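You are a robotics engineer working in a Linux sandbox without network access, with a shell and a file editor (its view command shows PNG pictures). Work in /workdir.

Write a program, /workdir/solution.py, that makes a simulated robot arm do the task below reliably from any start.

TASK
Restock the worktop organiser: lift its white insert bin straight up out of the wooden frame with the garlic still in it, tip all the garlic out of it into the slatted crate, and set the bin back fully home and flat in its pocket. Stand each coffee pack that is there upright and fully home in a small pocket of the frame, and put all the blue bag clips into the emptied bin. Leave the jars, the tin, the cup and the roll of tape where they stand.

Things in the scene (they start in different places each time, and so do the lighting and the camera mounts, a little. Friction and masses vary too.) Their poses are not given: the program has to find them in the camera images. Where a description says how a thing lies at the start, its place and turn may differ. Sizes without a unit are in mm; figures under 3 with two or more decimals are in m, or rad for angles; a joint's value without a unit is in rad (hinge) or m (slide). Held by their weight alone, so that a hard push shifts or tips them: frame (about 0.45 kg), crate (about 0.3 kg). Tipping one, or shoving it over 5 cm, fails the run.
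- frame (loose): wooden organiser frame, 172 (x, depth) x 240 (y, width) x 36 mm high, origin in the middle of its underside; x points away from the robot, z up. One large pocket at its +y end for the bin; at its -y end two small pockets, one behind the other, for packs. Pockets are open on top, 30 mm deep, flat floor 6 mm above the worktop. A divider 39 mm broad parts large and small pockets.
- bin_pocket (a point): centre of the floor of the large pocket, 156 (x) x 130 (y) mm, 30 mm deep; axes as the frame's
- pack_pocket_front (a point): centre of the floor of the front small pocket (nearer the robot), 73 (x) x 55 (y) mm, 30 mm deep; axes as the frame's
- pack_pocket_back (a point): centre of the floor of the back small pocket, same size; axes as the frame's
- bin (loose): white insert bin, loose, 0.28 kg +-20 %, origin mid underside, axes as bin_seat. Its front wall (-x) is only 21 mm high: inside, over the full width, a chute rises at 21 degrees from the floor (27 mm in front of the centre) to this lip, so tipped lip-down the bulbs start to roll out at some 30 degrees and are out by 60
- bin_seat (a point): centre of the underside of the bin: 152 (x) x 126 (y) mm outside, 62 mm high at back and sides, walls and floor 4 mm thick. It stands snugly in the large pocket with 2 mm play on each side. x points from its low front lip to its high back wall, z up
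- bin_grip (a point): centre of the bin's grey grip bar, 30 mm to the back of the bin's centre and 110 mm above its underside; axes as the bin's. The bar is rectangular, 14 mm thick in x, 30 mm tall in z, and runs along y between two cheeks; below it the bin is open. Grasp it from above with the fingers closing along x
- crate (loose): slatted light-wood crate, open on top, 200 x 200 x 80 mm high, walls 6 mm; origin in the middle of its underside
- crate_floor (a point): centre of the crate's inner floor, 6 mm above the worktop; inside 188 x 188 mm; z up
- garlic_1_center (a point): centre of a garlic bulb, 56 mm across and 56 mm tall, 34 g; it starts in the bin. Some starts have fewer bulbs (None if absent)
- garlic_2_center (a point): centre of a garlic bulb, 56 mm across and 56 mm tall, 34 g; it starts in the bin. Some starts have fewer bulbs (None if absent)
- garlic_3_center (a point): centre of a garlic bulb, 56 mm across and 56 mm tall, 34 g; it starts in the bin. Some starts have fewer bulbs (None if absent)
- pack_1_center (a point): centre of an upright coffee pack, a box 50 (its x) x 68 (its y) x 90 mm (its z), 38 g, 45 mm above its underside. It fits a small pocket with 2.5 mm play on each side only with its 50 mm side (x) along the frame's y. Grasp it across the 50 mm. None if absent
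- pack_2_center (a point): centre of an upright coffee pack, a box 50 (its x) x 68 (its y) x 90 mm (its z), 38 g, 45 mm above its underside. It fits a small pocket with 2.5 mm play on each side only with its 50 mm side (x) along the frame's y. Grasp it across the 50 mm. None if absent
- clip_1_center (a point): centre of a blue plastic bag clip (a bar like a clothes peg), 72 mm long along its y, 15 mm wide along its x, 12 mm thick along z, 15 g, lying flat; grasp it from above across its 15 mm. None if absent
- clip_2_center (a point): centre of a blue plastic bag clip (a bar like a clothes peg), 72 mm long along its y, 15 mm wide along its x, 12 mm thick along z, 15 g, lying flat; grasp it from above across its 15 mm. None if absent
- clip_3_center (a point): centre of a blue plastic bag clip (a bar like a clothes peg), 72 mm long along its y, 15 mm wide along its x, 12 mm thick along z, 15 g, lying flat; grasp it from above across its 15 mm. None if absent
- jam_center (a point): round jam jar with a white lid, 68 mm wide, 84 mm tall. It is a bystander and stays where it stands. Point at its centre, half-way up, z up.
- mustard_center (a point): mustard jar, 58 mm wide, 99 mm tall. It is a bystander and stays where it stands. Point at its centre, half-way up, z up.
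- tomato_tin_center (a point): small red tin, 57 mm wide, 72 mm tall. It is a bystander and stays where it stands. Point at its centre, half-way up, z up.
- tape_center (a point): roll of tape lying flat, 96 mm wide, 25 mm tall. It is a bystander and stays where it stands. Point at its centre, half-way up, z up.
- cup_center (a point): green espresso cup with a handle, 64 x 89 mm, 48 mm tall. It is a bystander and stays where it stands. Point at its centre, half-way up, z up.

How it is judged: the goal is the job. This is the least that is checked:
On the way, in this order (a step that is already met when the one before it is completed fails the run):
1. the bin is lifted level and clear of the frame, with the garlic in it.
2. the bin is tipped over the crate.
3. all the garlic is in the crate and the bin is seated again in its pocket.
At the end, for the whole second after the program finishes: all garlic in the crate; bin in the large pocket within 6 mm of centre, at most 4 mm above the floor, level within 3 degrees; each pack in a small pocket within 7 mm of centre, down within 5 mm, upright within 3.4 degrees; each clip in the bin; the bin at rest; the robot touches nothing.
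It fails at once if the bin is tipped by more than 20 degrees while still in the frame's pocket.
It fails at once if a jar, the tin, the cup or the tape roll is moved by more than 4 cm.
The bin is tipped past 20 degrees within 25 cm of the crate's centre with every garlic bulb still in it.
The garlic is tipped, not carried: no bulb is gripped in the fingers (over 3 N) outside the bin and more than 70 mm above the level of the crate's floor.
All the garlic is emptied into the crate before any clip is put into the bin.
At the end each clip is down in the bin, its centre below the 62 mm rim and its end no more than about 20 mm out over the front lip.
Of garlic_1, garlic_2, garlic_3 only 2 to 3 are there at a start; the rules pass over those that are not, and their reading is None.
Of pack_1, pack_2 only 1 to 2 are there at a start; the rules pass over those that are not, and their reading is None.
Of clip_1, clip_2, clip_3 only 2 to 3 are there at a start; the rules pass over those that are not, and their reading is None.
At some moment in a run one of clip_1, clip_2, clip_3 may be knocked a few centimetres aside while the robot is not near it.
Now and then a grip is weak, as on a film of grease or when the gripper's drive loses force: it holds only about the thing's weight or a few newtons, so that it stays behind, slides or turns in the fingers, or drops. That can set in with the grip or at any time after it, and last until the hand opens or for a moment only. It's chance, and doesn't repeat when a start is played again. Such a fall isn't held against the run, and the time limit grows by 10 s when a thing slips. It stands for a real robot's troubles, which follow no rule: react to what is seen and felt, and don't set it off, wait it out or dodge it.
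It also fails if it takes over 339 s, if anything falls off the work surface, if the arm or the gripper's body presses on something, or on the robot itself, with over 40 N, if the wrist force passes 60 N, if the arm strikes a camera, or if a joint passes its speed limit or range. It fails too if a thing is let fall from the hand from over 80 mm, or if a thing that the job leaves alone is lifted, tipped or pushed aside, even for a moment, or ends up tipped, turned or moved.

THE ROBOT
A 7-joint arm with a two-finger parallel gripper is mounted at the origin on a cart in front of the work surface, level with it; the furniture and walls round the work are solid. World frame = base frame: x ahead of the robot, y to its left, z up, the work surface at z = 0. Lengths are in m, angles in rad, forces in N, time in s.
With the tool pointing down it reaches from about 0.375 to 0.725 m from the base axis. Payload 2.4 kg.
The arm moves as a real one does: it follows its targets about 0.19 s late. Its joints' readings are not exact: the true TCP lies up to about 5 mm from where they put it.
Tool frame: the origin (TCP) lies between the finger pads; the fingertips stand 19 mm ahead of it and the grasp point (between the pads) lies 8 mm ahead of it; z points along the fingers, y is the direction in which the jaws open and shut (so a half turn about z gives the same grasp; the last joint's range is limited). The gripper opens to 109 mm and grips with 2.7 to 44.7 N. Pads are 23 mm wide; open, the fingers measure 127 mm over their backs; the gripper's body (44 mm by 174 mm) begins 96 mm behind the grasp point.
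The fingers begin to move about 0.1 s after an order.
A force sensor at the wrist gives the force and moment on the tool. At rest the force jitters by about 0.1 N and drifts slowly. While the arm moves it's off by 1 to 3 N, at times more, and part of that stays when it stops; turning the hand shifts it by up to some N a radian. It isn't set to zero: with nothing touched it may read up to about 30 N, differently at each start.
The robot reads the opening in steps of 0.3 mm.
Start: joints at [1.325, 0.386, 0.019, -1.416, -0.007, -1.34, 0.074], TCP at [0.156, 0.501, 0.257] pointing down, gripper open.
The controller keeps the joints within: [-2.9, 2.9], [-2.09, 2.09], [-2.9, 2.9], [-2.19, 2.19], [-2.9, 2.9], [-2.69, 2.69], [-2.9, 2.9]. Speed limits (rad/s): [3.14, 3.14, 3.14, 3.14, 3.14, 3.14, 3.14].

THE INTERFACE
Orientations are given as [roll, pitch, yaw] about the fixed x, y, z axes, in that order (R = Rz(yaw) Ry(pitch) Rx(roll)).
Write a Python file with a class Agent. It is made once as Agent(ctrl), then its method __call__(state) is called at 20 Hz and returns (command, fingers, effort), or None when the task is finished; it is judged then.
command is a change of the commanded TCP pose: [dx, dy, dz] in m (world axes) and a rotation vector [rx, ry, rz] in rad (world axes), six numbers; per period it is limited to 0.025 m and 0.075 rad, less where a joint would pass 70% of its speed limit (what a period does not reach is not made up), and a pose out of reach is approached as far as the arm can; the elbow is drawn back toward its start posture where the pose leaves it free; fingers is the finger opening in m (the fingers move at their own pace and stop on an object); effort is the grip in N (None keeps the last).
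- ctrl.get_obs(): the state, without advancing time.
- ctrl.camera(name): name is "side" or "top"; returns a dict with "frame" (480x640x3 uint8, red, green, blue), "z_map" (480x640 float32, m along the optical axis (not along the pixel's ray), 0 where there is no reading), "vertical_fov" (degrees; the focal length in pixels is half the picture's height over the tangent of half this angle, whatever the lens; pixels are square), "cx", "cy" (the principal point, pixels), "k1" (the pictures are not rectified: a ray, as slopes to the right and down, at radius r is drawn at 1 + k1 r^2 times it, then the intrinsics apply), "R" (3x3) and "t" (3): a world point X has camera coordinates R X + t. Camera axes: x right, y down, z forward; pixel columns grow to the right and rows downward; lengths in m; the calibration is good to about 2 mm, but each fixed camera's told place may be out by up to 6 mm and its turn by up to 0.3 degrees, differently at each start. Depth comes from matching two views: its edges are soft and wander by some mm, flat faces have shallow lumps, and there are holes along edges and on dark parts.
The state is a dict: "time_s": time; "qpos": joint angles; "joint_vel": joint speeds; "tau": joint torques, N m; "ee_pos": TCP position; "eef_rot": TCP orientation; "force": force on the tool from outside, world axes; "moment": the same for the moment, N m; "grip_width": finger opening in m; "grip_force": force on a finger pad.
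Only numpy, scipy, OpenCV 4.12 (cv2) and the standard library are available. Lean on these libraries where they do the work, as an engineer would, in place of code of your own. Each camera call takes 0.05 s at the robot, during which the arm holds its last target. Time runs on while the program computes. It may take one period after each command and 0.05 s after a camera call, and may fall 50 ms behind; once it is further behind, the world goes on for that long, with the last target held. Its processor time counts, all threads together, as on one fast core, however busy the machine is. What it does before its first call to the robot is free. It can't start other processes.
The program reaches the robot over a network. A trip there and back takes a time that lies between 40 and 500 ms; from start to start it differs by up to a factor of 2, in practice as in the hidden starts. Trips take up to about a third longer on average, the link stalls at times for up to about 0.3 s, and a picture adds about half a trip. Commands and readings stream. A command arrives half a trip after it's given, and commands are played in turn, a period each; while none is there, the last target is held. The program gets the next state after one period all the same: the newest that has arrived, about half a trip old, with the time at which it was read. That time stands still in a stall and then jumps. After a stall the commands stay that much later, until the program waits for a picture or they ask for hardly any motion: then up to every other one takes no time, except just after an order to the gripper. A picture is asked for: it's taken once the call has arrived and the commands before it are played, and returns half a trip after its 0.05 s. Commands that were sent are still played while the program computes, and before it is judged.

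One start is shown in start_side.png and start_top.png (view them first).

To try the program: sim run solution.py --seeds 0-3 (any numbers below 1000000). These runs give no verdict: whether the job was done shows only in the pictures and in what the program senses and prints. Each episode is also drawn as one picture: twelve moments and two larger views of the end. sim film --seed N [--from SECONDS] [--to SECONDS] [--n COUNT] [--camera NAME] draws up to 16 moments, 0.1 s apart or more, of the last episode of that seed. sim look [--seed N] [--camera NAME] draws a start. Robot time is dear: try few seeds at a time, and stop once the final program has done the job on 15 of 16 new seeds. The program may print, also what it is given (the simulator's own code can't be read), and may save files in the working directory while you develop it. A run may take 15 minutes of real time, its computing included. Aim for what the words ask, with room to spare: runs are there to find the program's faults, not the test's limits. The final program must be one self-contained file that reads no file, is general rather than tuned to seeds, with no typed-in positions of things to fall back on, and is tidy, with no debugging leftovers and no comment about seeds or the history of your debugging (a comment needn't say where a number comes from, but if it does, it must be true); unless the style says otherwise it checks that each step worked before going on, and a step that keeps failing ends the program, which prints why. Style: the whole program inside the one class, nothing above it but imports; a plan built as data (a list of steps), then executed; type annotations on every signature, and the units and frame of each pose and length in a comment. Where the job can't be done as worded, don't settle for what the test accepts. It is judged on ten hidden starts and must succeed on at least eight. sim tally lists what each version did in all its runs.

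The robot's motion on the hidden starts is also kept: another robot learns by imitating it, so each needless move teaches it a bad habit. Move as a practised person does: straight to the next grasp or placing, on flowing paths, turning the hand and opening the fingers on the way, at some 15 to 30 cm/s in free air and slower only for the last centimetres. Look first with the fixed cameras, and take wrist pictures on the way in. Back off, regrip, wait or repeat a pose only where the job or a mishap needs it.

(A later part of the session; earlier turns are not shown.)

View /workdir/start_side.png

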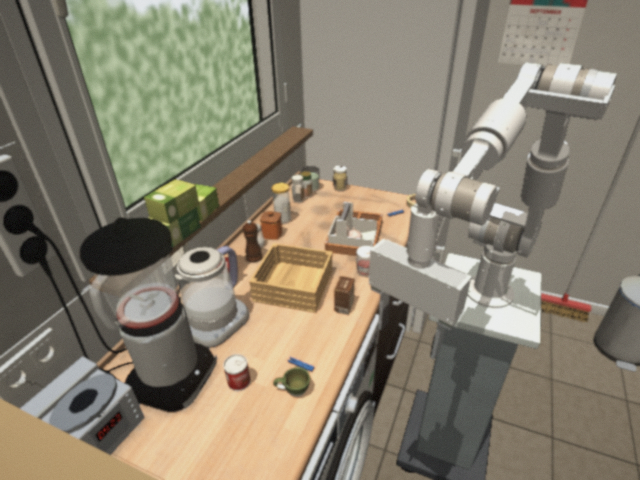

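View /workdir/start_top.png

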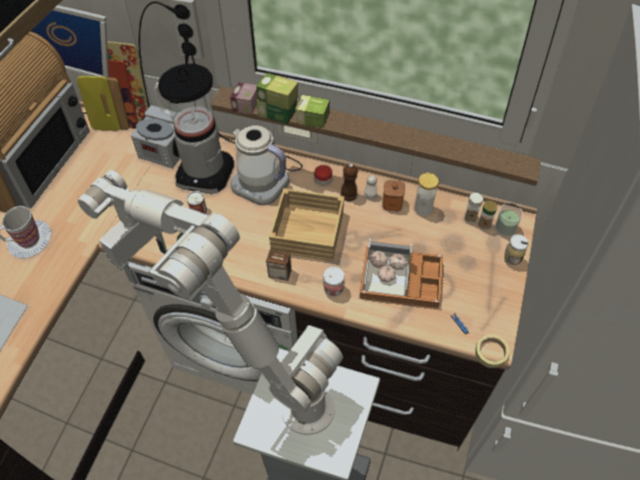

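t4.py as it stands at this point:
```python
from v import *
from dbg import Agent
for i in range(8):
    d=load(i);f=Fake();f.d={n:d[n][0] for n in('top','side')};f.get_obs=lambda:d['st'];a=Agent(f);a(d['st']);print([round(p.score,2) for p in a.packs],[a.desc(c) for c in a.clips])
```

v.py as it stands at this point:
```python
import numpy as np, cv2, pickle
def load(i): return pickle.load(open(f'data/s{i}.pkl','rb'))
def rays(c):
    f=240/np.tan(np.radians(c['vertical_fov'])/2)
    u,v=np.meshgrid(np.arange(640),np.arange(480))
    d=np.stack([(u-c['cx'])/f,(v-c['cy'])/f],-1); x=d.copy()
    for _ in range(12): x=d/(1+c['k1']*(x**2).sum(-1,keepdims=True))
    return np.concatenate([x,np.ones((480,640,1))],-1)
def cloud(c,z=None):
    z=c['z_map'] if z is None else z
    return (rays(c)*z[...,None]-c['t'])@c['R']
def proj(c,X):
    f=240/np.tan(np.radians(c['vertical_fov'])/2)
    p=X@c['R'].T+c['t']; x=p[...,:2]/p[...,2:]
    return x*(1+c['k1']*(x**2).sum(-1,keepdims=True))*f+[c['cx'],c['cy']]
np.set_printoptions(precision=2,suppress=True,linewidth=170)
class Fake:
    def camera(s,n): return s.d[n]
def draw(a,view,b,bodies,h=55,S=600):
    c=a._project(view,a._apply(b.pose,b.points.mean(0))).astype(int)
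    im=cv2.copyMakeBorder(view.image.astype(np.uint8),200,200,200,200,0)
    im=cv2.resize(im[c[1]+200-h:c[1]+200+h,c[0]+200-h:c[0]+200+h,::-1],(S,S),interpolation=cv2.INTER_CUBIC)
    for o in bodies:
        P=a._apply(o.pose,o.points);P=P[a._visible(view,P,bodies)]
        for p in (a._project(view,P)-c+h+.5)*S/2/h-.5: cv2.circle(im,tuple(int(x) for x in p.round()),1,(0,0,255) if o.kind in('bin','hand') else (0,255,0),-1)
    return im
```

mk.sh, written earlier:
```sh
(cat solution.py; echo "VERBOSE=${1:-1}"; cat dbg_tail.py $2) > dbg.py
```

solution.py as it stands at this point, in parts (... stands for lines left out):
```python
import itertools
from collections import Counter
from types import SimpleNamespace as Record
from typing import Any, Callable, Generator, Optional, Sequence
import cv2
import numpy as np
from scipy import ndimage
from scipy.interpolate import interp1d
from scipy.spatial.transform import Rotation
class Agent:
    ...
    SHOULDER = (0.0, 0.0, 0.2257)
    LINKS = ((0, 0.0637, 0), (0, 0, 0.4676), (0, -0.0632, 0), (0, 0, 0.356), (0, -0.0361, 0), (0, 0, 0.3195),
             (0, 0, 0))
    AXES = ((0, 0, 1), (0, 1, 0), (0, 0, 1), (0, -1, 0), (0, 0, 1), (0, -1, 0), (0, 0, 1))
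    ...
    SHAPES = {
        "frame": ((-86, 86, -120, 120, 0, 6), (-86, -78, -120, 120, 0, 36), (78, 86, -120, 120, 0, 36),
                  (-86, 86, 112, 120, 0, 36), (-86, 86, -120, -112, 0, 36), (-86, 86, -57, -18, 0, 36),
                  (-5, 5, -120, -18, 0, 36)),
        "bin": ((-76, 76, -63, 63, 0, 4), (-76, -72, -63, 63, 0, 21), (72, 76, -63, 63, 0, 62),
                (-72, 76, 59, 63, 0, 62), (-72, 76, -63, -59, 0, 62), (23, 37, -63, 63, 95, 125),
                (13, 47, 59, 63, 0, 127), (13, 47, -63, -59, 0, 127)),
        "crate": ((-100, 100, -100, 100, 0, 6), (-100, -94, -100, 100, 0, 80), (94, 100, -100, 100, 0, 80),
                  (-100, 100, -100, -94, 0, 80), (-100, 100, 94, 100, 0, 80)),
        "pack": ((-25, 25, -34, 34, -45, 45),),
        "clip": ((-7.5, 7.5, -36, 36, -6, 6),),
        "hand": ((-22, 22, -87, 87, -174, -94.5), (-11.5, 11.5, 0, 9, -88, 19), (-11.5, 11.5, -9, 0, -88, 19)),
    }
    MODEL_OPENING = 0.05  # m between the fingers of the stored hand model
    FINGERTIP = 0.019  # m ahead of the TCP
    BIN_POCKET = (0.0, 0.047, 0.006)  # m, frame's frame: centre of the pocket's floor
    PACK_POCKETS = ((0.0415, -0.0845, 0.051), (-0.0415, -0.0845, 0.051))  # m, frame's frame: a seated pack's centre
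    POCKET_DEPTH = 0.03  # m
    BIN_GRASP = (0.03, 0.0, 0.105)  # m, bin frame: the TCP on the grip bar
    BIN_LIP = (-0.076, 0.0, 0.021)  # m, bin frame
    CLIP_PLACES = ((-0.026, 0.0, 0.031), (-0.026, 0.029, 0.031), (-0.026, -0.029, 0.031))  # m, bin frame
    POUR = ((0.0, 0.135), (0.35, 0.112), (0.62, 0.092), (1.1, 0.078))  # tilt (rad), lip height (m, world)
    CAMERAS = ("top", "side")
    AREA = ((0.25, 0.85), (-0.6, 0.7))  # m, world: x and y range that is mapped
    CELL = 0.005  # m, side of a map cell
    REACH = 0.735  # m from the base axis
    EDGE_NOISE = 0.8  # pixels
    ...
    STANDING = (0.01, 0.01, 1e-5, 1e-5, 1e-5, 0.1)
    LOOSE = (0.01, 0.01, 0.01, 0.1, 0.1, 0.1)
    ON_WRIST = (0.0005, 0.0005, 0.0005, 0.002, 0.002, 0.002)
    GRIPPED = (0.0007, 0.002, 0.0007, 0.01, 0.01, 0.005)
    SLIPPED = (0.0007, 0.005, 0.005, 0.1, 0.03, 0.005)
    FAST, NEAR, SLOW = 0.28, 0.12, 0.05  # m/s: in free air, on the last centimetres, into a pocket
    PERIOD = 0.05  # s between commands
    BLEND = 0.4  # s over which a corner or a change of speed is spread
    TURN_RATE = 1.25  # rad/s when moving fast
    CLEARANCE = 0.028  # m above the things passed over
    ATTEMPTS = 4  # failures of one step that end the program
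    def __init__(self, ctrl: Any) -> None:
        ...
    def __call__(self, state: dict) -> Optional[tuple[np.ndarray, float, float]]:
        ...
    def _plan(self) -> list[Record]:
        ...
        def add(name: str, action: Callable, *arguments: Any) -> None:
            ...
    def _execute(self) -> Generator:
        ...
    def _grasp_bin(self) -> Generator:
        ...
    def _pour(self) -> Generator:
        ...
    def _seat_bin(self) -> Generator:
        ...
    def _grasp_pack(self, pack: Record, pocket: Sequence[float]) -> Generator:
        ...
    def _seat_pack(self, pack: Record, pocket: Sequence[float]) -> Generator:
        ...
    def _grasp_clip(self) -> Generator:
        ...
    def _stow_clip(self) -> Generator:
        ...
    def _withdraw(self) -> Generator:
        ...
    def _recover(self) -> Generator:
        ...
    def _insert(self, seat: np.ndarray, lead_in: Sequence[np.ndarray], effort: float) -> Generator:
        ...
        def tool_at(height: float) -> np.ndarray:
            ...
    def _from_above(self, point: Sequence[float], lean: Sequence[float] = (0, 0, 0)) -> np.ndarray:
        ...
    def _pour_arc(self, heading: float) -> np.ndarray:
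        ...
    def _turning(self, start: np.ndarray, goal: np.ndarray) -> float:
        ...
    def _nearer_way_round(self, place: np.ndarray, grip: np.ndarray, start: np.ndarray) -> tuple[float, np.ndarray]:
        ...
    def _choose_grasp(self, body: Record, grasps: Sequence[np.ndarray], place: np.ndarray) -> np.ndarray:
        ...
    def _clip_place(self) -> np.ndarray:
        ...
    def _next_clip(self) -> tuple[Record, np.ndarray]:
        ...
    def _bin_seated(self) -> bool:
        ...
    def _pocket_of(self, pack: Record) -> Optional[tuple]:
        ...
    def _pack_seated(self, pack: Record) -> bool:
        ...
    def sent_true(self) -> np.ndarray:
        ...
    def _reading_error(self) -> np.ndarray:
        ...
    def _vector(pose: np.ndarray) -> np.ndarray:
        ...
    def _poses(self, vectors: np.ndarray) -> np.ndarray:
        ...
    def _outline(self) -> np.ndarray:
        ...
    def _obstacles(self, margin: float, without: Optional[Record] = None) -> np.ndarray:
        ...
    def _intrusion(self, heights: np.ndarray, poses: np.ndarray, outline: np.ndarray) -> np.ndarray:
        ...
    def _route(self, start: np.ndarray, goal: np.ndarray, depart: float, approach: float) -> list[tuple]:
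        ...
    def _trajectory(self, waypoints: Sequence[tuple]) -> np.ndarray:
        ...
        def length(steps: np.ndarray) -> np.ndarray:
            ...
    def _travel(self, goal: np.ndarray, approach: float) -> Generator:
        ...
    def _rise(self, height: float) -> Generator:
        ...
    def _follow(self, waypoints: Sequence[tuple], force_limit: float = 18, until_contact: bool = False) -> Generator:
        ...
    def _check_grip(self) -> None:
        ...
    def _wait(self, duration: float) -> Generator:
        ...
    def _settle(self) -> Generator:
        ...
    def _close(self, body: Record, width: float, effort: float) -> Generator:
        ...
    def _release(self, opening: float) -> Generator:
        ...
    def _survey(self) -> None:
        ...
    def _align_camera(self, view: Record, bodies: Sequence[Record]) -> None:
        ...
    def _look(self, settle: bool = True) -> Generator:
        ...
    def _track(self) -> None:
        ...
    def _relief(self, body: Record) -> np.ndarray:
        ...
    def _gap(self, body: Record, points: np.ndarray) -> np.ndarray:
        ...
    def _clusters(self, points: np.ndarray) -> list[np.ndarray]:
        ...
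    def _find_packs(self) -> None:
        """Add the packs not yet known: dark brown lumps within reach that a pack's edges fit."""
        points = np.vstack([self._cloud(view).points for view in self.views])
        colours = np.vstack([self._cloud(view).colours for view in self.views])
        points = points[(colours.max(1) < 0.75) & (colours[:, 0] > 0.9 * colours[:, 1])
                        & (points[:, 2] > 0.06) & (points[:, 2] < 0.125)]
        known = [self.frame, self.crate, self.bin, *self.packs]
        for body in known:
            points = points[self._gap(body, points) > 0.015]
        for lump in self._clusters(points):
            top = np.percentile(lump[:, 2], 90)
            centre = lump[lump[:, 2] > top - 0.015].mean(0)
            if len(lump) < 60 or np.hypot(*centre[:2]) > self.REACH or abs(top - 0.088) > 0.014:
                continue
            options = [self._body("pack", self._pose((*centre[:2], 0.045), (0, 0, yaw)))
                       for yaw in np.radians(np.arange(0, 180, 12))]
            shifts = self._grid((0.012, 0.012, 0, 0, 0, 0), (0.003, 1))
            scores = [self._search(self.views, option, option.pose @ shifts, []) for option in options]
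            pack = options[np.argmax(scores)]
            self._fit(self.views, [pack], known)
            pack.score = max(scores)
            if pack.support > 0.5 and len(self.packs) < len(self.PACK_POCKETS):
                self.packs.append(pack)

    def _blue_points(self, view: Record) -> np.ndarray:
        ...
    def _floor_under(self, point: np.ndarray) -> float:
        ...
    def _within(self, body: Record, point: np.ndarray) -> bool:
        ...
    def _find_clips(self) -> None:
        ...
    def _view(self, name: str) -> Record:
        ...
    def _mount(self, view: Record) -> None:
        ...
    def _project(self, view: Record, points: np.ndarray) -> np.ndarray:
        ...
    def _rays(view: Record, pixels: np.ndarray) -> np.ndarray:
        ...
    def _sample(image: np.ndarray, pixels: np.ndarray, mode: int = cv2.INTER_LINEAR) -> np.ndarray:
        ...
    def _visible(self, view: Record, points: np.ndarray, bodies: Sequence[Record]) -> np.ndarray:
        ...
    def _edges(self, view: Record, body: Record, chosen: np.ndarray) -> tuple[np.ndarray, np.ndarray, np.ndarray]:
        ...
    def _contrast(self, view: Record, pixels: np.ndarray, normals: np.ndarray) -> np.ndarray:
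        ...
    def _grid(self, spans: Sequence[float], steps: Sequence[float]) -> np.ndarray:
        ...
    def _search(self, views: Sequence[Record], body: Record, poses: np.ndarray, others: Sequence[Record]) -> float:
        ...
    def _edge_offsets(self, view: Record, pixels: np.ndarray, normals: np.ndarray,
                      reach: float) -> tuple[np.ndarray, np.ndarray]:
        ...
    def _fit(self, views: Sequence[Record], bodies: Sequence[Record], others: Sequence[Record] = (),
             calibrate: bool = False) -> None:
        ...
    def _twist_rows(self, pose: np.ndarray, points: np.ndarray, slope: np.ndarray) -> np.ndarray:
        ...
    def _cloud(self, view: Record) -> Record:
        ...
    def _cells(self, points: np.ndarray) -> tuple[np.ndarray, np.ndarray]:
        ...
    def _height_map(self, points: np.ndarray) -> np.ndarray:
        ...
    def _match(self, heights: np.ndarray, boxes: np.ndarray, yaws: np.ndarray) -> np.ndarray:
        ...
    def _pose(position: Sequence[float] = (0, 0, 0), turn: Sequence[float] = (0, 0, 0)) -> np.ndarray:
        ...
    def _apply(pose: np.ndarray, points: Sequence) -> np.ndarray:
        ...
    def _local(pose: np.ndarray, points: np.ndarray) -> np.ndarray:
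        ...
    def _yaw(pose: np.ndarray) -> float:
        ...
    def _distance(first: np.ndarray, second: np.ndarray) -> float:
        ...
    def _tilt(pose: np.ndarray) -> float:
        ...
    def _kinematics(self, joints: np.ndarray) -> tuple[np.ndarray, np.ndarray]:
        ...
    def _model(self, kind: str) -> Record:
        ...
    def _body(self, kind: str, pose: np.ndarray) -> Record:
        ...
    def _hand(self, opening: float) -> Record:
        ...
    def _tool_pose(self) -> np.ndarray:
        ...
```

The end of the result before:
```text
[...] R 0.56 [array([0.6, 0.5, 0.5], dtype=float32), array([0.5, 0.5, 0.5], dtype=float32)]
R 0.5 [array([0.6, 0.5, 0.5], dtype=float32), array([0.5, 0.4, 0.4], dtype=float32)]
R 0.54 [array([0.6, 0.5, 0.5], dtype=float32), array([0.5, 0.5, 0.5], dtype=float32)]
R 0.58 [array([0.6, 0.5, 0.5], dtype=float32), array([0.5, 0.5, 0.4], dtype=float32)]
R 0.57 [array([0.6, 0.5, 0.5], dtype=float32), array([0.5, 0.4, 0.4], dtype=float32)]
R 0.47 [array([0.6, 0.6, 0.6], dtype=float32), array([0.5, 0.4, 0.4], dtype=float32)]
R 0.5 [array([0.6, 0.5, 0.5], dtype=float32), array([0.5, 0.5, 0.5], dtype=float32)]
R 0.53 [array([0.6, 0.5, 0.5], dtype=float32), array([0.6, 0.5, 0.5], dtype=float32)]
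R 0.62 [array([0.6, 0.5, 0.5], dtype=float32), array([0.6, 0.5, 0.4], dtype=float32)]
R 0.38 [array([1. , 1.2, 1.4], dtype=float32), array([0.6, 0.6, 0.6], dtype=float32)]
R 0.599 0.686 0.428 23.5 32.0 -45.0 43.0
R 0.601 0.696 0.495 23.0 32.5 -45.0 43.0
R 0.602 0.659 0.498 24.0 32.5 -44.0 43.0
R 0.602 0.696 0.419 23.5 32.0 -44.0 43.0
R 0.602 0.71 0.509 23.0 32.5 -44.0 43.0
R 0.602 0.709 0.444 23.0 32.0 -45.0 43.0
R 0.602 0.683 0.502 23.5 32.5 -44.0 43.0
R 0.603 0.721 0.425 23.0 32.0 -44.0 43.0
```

```bash
cd /workdir; cat > ed.py <<'E'
class Ed:
    def __enter__(s): s.t=open('/workdir/solution.py').read(); return s
    def __exit__(s,e,*a):
        if e is None: open('/workdir/solution.py','w').write(s.t)
    def r(s,a,b):
        assert s.t.count(a)==1,(s.t.count(a),a); s.t=s.t.replace(a,b)
    def f(s,name,new):
        import re
        a=s.t.index('    def %s('%name); m=re.search(r'\n\n    (def |@|# ---)',s.t[a:]); b=a+m.start()+1 if m else len(s.t)
        s.t=s.t[:a]+new.strip('\n')+'\n'+s.t[b:] if new.strip() else s.t[:a]+s.t[b+1:]
E
python3 - <<'E'
from ed import Ed
with Ed() as e:
    e.r('"pack": ((-25, 25, -34, 34, -45, 45),),','"pack": ((-23.3, 23.3, -32.3, 32.3, -43.5, 43.5),),  # where its rounded edges show')
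    e.r('''            pack.score = max(scores)
            if pack.support > 0.5 and len(self.packs) < len(self.PACK_POCKETS):
                self.packs.append(pack)
''','''            if pack.support > 0.35 and self._looks_brown(pack) and len(self.packs) < len(self.PACK_POCKETS):
                self.packs.append(pack)

    def _looks_brown(self, pack: Record) -> bool:
        """Whether the top of a supposed pack has a pack's colour; the jars have white lids."""
        face = self._apply(pack.pose, list(itertools.product(np.linspace(-0.018, 0.018, 7),
                                                             np.linspace(-0.027, 0.027, 7), [0.045])))
        colours = np.vstack([(self._sample(view.image, self._project(view, face)[None])[0]
                              / self._cloud(view).tone)[self._visible(view, face, [])] for view in self.views])
        brown = (colours.max(1) < 0.8) & (colours[:, 0] > 0.97 * colours[:, 1])
        return brown.sum() > 0.55 * len(brown)
''')
E
sh mk.sh; sed -i 's/;print(.*//' t4.py; OMP_NUM_THREADS=1 python3 t4.py && sim run dbg.py --seeds 2
```

```text
survey 0.26 frame[562.9 197.2   0. ][ -0.   -0.  -11.2]s0.66 crate[ 586.8 -144.6    0. ][0.  0.  5.3]s0.67 pack[ 505.8 -308.4   45. ][-0.   0.  85.3]s0.76 2 clips
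survey 0.24 frame[514.4 -94.    0. ][ 0.   0.  10.3]s0.68 crate[545.7 198.5  -0. ][ 0.   0.  -2.2]s0.47 pack[393.4 425.   45. ][  0.    0.  111.6]s0.48 2 clips
survey 0.26 frame[549.5 151.   -0. ][ 0.  -0.  -9.5]s0.76 crate[ 561.3 -133.5   -0. ][  0.   -0.  -10.2]s0.57 pack[ 393.  -289.4   45. ][-0.  -0.  79.7]s0.63 pack[ 489.4 -370.7   45. ][-0. -0. -0.]s0.73 3 clips
survey 0.27 frame[ 566.3 -190.2    0. ][ 0.  -0.   1.8]s0.67 crate[579.9 115.1  -0. ][-0.  -0.  -7.7]s0.60 pack[ 381.7 -341.9   45. ][-0.   0.  94.7]s0.67 pack[498.8 322.1  45. ][-0.  -0.  54.9]s0.76 3 clips
survey 0.27 frame[617.  182.9   0. ][ 0.  -0.  -9.8]s0.75 crate[ 554.2 -150.3   -0. ][ 0.   0.  -7.2]s0.57 pack[ 443.2 -410.2   45. ][ 0.   0.  93.9]s0.69 pack[448.8 256.6  45. ][-0.   0.  28.1]s0.67 3 clips
survey 0.25 frame[ 499.9 -129.6    0. ][ 0.  -0.  -5.2]s0.72 crate[536.3 185.8   0. ][  0.   -0.  -10.2]s0.60 pack[ 421.5 -382.6   45. ][ -0.    0.  166.3]s0.69 3 clips
survey 0.27 frame[594.3 136.3   0. ][-0.   0.  -2.4]s0.70 crate[ 597.4 -230.3   -0. ][ 0.   0.  -3.8]s0.59 pack[459.7 369.5  45. ][-0.   0.  84.1]s0.64 pack[ 511.7 -456.3   45. ][ -0.    0.  145.3]s0.81 2 clips
survey 0.32 frame[ 561.5 -186.7    0. ][ 0.  -0.  -5.9]s0.68 crate[490.6 116.4   0. ][-0.  -0.   7.7]s0.63 pack[ 366.1 -284.9   45. ][-0.  -0.  63.7]s0.67 pack[359.3 340.4  45. ][ 0.  -0.  23.9]s0.84 3 clips
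seed 2: ran (41.59 s, 1.24 s of it while the program computed)
  peaks (forces smoothed over 0.04 s; joint_speed as a share of its limit): {'wrist_N': 27.37, 'joint_speed': 0.51}
  printed:
    survey 0.32 frame[549.5 151.   -0. ][ 0.  -0.  -9.5]s0.76 crate[ 561.3 -133.5   -0. ][  0.   -0.  -10.2]s0.57 pack[ 393.  -289.4   45. ][-0.  -0.  79.7]s0.63 pack[ 489.4 -370.7   45. ][-0. -0. -0.]s0.73 3 clips
     look 8.8 frame[546.9 151.7  -0. ][ 0. -0. -9.]s0.70 bin[ 567.6 -200.6  134.9][ -0.5 -63.2 -85. ]s0.68 pack[ 391.7 -289.    45. ][-0.  -0.  79.6]s0.68 pack[ 488.1 -369.7   45. ][-0.  -0.   1.5]s0.75 clips 3 err [ 1.3 -0.2  0. ] dgrip [-0.6 -0.4  0. ]
     look 13.0 frame[547.2 151.4  -0. ][ 0. -0. -9.]s0.72 bin*[-1.5 47.8 51.3][-0.2  0.2 -0. ]s0.61 pack[ 391.8 -289.2   45. ][-0.  -0.  79.5]s0.68 pack[ 488.5 -370.2   45. ][-0.  -0.   0.4]s0.75 clips 3 err [ 1.6 -0.6  1. ] dgrip [ 0.8 -0.  -0.1]
     release 14.6 [-0.2  0.5 -3.1] 0.014025000000000001
     look 22.5 frame[548.  151.5  -0. ][ 0.  -0.  -9.1]s0.75 bin*[-1.4 44.   6. ][-1.1  0.5 -0.7]s0.61 pack*[ 40.9 -85.4  95.7][-0.1 -0.2  0. ]s0.60 pack[ 488.9 -370.2   45. ][-0.  -0.   0.2]s0.77 clips 3 err [ 1.6 -1.1  0.6] dgrip [0.6 0.6 0.4]
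    24.0 s: 'seat a pack' failed: the pack stopped 15 mm above the pocket's floor
     look 25.8 frame[548.  151.9  -0. ][ 0. -0. -9.]s0.74 bin*[-0.6 44.1  6.5][-1.1  0.2 -0.5]s0.63 pack*[ 41.7 -86.  200. ][-0.3 -1.9  0. ]s0.74 pack[ 489.1 -370.    45. ][-0.  -0.   0.1]s0.76 clips 3 err [ 1.5 -1.2  0.8] dgrip [  1.3   0.3 -17. ]
     look 27.7 frame[547.9 152.1  -0. ][ 0. -0. -9.]s0.78 bin*[-0.8 43.8  6.4][-1.3  0.2 -0.6]s0.62 pack*[ 41.6 -84.2  95.6][ 0.3 -0.  -0. ]s0.63 pack[ 489.  -369.8   45. ][-0.  -0.   0.1]s0.78 clips 3 err [ 1.9 -1.1  0.6] dgrip [-0.7 -0.2  0. ]
    29.2 s: 'seat a pack' failed: the pack stopped 14 mm above the pocket's floor
     look 31.1 frame[547.9 152.2  -0. ][ 0.  -0.  -9.1]s0.72 bin*[-1.2 44.5  6.2][-0.9  0.4 -0.3]s0.59 pack*[ 42.4 -85.2 215.5][-0.  -0.2  0.1]s0.75 pack[ 488.9 -369.7   45. ][-0.  -0.   0.1]s0.80 clips 3 err [ 1.7 -1.2  0.7] dgrip [  0.8  -0.1 -15.7]
     look 32.9 frame[547.9 152.2  -0. ][ 0. -0. -9.]s0.77 bin*[-1.3 44.1  6.2][-1.   0.7 -0.7]s0.59 pack*[ 41.3 -83.9  96.2][ 0.2  0.2 -0. ]s0.65 pack[ 488.9 -369.6   45. ][-0.  -0.   0.2]s0.76 clips 3 err [ 1.9 -1.   0.6] dgrip [-0.6  0.1 -0. ]
    34.3 s: 'seat a pack' failed: the pack stopped 15 mm above the pocket's floor
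     look 36.1 frame[546.7 152.3  -0. ][ 0.  -0.  -9.8]s0.76 bin*[-2.2 44.4  6.5][-0.8  0.8 -0.4]s0.62 pack*[ 43.9 -85.4 231.7][-0.7 -0.7  0.8]s0.75 pack[ 489.  -369.6   45. ][-0.  -0.   0.2]s0.76 clips 3 err [ 1.7 -1.2  0.9] dgrip [  1.4   0.5 -16.5]
     look 38.0 frame[546.5 152.3  -0. ][ 0.  -0.  -9.7]s0.75 bin*[-2.  43.9  6.4][-1.1  0.9 -0.7]s0.60 pack*[ 41.2 -83.7  96. ][ 0.2  0.2 -0. ]s0.65 pack[ 489.  -369.6   45. ][-0.  -0.   0.2]s0.75 clips 3 err [ 1.9 -1.   0.6] dgrip [-0.7  0.4  0.3]
    40.2 s: 'seat a pack' failed: the pack stopped 18 mm above the pocket's floor
    Giving up: 'seat a pack' failed 4 times.
    log 51900
seed 2 drawn, picture: /workdir/pics/film_11_2.png
1 run
```

```bash
cd /workdir; cat >> v.py <<'E'
def replay(k,i,cls=None):
    import solution
    log,shots,snaps=pickle.load(open(f'data/run_{k}.pkl','rb')) if not isinstance(k,tuple) else k
    n,s=snaps[i];f=Fake();f.d={x[0]:x[1] for x in shots[n:n+2]};f.get_obs=lambda:shots[n+1][2]
    a=(cls or solution.Agent)(f);vars(a).update(pickle.loads(s));a.state=shots[n+1][2]
    return a
def sheet(ims,w,fn='a.png'):
    ims=ims+[ims[0]*0]*(-len(ims)%w);cv2.imwrite(fn,np.vstack([np.hstack(ims[i:i+w]) for i in range(0,len(ims),w)]))
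def trace(k,t0,t1,step=1):
    log=pickle.load(open(f'data/run_{k}.pkl','rb'))[0]
    for st,s,o,e in [l for l in log if t0<=l[0]['time_s']<=t1][::step]: print('%.2f'%st['time_s'],(st['ee_pos']*1000).round(1),(s[:3,3]*1000).round(1),(st['force']-log[0][0]['force']).round(1),st['moment']-log[0][0]['moment'],'%.1f %.1f'%(st['grip_width']*1000,st['grip_force']),o,e)
E
python3 - <<'E'
from v import *
trace(51900,3.6,5.6,2);trace(51900,13.6,15.2,2);trace(51900,22.8,24.1)
ims=[]
for i in(0,1,2):
    a=replay(51900,i);list(a._look());B=[a.frame,a.bin,a.crate,*a.packs,a._hand(a.state['grip_width'])]
    ims+=[draw(a,v,a.held,B,50 if i<2 else 35) for v in a.views]
sheet(ims[::2]+ims[1::2],3)
E
```

View /workdir/a.png

```text
3.61 [584.5 194.  117.6] [583.3 193.2 109.5] [-0.1 -0.5  0.1] [-0.03  0.   -0.  ] 50.0 0.0 0.0 40
3.71 [584.5 193.8 113.4] [583.3 193.2 109.5] [-0.1 -0.2  0.1] [-0.03  0.    0.01] 50.0 0.0 0.0 40
3.82 [584.6 193.6 111.8] [583.3 193.2 109.5] [-0.3  0.   0.6] [-0.03 -0.01  0.  ] 49.0 0.0 0.0 40
3.92 [584.7 193.5 111.2] [583.3 193.2 109.5] [-0.3  0.   0.4] [-0.03 -0.01  0.  ] 37.5 0.0 0.0 40
4.02 [584.7 193.4 111. ] [583.3 193.2 109.5] [-0.2 -0.1 -0.1] [-0.04  0.   -0.01] 23.2 0.0 0.0 40
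4.11 [584.7 193.3 110.7] [583.3 193.2 109.5] [0.1 0.1 1.4] [-0.01  0.01 -0.  ] 13.8 40.0 0.0 40
4.20 [584.6 193.4 110.7] [583.3 193.2 109.7] [-0.1 -0.3  2.9] [-0.02  0.01 -0.02] 13.8 40.0 0.0 40
4.32 [584.6 193.4 110.7] [583.3 193.2 114. ] [-0.1  0.1  5.4] [ 0.01  0.02 -0.04] 13.8 40.0 0.0 40
4.41 [584.6 193.4 110.7] [583.4 193.2 128. ] [ 0.2 -0.2  7.2] [ 0.01  0.02 -0.05] 13.8 40.0 0.0 40
4.51 [584.6 193.4 110.7] [583.5 193.2 151.7] [ 0.2 -0.   6.6] [-0.01 -0.01 -0.05] 13.8 40.0 0.0 40
4.59 [584.5 193.4 110.7] [583.6 192.5 178.8] [ 1.8  0.3 -3.2] [ 0.03 -0.27 -0.01] 13.8 40.0 0.0 40
4.72 [581.8 192.3 119.5] [583.5 185.5 199.9] [ 0.9 -0.9 -4.3] [-0.08 -0.1   0.02] 13.8 40.0 0.0 40
4.73 [582.  192.4 122.1] [583.  168.2 210.8] [ 1.2 -0.6 -3.7] [-0.08 -0.06 -0.01] 13.8 40.0 0.0 40
4.92 [583.3 192.8 162. ] [582.2 142.5 213.4] [-0.2 -1.  -4.2] [-0.03 -0.05  0.  ] 13.8 40.0 0.0 40
5.02 [583.9 192.5 179.3] [581.4 114.6 213.8] [-0.1  0.1 -4.1] [-0.02 -0.13 -0.  ] 13.8 40.0 0.0 40
5.10 [582.5 191.5 188.4] [580.6  86.6 214.1] [ 0.3  0.7 -6. ] [ 0.13  0.03 -0.  ] 13.8 40.0 0.0 40
5.21 [583.2 180.9 201.7] [579.8  58.7 214.5] [ 0.1  0.6 -5. ] [ 0.17 -0.08 -0.01] 13.8 40.0 0.0 40
5.30 [584.6 162.3 210. ] [579.   30.7 214.8] [-0.3  1.2 -4.7] [ 0.09 -0.07  0.  ] 13.8 40.0 0.0 40
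5.42 [584.2 131.1 214.2] [578.2   2.8 215.2] [-1.8  1.5 -4. ] [-0.02 -0.03  0.01] 13.8 40.0 0.0 40
5.52 [583.6 103.2 215.2] [577.4 -25.1 215.5] [-2.1 -0.3 -3.3] [-0.01 -0.08  0.01] 13.8 40.0 0.0 40
5.58 [583.   84.6 215.6] [576.6 -53.1 215.9] [-2.2  1.9 -3.2] [ 0.01 -0.07  0.01] 13.8 40.0 0.0 40
13.63 [585.9 194.4 153.1] [584.1 192.9 136.3] [ 0.7 -0.3 -2.4] [-0.05 -0.07  0.  ] 14.0 12.0 0.0 12
13.72 [585.5 193.9 149.3] [584.1 192.9 131.3] [-0.5 -0.3 -3.5] [-0.06 -0.03 -0.01] 14.0 12.0 0.0 12
13.82 [585.3 193.5 144.7] [584.  192.9 126.3] [ 0.2 -1.1 -3.1] [-0.05 -0.05 -0.  ] 14.0 12.0 0.0 12
13.93 [585.1 193.3 139.7] [584.  192.9 121.3] [ 0.4  0.3 -2.7] [-0.06 -0.06 -0.  ] 14.0 12.0 0.0 12
14.03 [585.  193.3 134.6] [584.  192.9 116.5] [-0.4 -0.4 -3. ] [-0.06 -0.06 -0.01] 14.0 12.0 0.0 12
14.13 [584.9 193.2 129.2] [584.  192.9 113. ] [ 0.6  0.3 -2.4] [-0.05 -0.06  0.01] 14.0 12.0 0.0 12
14.23 [584.9 193.2 124.2] [584.  192.9 111.3] [-0.2  0.1 -3.2] [-0.06 -0.05 -0.01] 14.0 12.0 0.0 12
14.32 [584.8 193.2 119.9] [584.  192.9 111. ] [ 0.6  0.5 -3.5] [-0.06 -0.06  0.01] 14.0 12.0 0.0 12
14.43 [584.8 193.1 116.1] [584.  192.9 111. ] [ 0.5 -0.4 -3.1] [-0.06 -0.05 -0.  ] 14.0 12.0 0.0 12
14.52 [584.7 193.1 113.6] [584.  192.9 111. ] [ 0.  -0.2 -3.6] [-0.06 -0.06  0.01] 14.0 12.0 0.0 12
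14.62 [584.8 193.1 112.3] [584.  192.9 111. ] [ 0.   0.4 -2.7] [-0.05 -0.05 -0.01] 14.0 12.0 0.0 12
14.72 [584.8 193.1 111.8] [584.  192.9 111. ] [ 0.6  0.  -3.1] [-0.06 -0.06  0.01] 14.0 12.0 0.05 12
14.83 [584.6 193.  111.5] [584.  192.9 111. ] [-0.1 -0.1 -3.1] [-0.05 -0.06 -0.  ] 14.0 12.0 0.05 12
14.93 [584.3 193.  111.4] [584.  192.9 111. ] [-0.  -0.  -0.9] [0.04 0.11 0.  ] 14.5 0.7 0.05 12
15.02 [583.2 192.5 111.4] [584.  192.9 112.4] [-0.4 -0.2  0.1] [-0.04  0.   -0.  ] 24.0 0.0 0.078 12
15.12 [583.7 192.6 111.6] [584.1 192.9 121.2] [-0.3  0.2  0.3] [-0.04 -0.01  0.  ] 39.5 0.0 0.078 12
22.82 [574.5  61.9 112.6] [574.5  61.9 110.6] [-0.3 -0.2 -0.1] [-0.13 -0.43  0.11] 50.2 7.9 0.0 8
22.87 [574.4  61.9 112.6] [574.7  62.1 109.1] [-0.2 -0.2 -0.3] [-0.15 -0.43  0.11] 50.2 7.9 0.0 8
22.92 [574.4  62.  112.6] [574.8  62.2 107.2] [-0.5 -0.1 -0.2] [-0.14 -0.43  0.11] 50.2 7.9 0.0 8
22.98 [574.4  62.1 112.4] [574.9  62.3 104.9] [-0.4 -0.2 -0.2] [-0.14 -0.42  0.11] 50.2 7.9 0.0 8
23.02 [574.5  62.1 112.2] [575.   62.4 102.5] [-0.5  0.   0.1] [-0.14 -0.41  0.11] 50.2 7.9 0.0 8
23.07 [574.6  62.1 111.7] [575.1  62.5 100. ] [-0.6 -0.1 -0.3] [-0.15 -0.43  0.11] 50.2 7.9 0.0 8
23.12 [574.7  62.1 111.2] [575.1  62.5  97.5] [-0.9 -0.3  0.4] [-0.14 -0.41  0.12] 50.2 7.9 0.0 8
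23.16 [574.8  62.1 110.7] [575.1  62.5  95. ] [-0.5 -0.3  0.2] [-0.14 -0.43  0.11] 50.2 7.9 0.0 8
23.23 [575.1  62.4 109.7] [575.1  62.5  92.5] [-0.1 -0.1 -0. ] [-0.15 -0.42  0.1 ] 50.2 7.9 0.0 8
23.26 [575.3  62.4 109. ] [575.1  62.5  90. ] [-0.6  0.  -0.2] [-0.13 -0.42  0.11] 50.2 7.9 0.0 8
23.30 [575.5  62.4 107.6] [575.1  62.5  87.5] [-0.6  0.2  0.1] [-0.15 -0.44  0.11] 50.2 7.9 0.0 8
23.38 [575.5  62.6 104.1] [575.1  62.5  85. ] [-0.4  0.8  0.2] [-0.15 -0.42  0.11] 50.2 7.9 0.0 8
23.43 [575.5  62.6 101.3] [575.1  62.5  82.5] [-0.4 -0.3  0.1] [-0.15 -0.42  0.11] 50.2 7.9 0.0 8
23.47 [575.4  62.6  99. ] [575.1  62.5  80. ] [-0.4 -0.3 -0. ] [-0.14 -0.42  0.11] 50.2 7.9 0.0 8
23.51 [575.1  62.5  97.5] [575.1  62.5  77.5] [-1.3  0.1 10.3] [-0.03 -0.47  0.07] 50.0 8.0 0.0 8
23.57 [575.6  62.1  96.3] [575.1  62.5  77.5] [-2.2  0.4 15.9] [-0.07 -0.    0.02] 49.7 8.0 0.0 8
23.62 [575.9  62.   94.7] [575.1  62.5  77.5] [-2.   0.5 15.6] [-0.07  0.01  0.03] 49.7 8.0 0.0 8
23.68 [576.  62.  92.] [575.1  62.5  77.5] [-2.3  0.8 15.3] [-0.09  0.01  0.02] 49.7 8.0 0.0 8
23.73 [576.   62.   89.5] [575.1  62.5  77.5] [-2.6  0.  15.2] [-0.08  0.02  0.03] 49.7 8.0 0.0 8
23.77 [576.   62.   87.1] [575.1  62.5  77.5] [-2.   0.7 15.3] [-0.08 -0.02  0.04] 49.7 8.0 0.0 8
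23.80 [576.   62.1  86.1] [575.1  62.5  77.5] [-2.2 -0.1 15.7] [-0.09 -0.03  0.04] 49.7 8.0 0.0 8
23.87 [576.   62.   84.1] [575.1  62.5  77.5] [-1.8  0.1 15.1] [-0.09 -0.04  0.02] 49.7 8.0 0.0 8
23.93 [576.   62.   83.2] [575.1  62.5  77.5] [-2.7  0.1 14.8] [-0.09 -0.03  0.02] 49.7 8.0 0.0 8
23.97 [576.   62.   82.8] [575.1  62.5  77.5] [-2.8  0.3 14.7] [-0.1  -0.02  0.01] 49.7 8.0 0.0 8
24.02 [576.   62.   82.4] [575.1  62.5  77.7] [-2.3  0.4 14.9] [-0.09 -0.03  0.02] 49.7 8.0 0.0 8
24.07 [576.  62.  82.] [575.1  62.5  78.9] [-2.4  0.4 14.8] [-0.09 -0.05  0.02] 49.7 8.0 0.0 8
```

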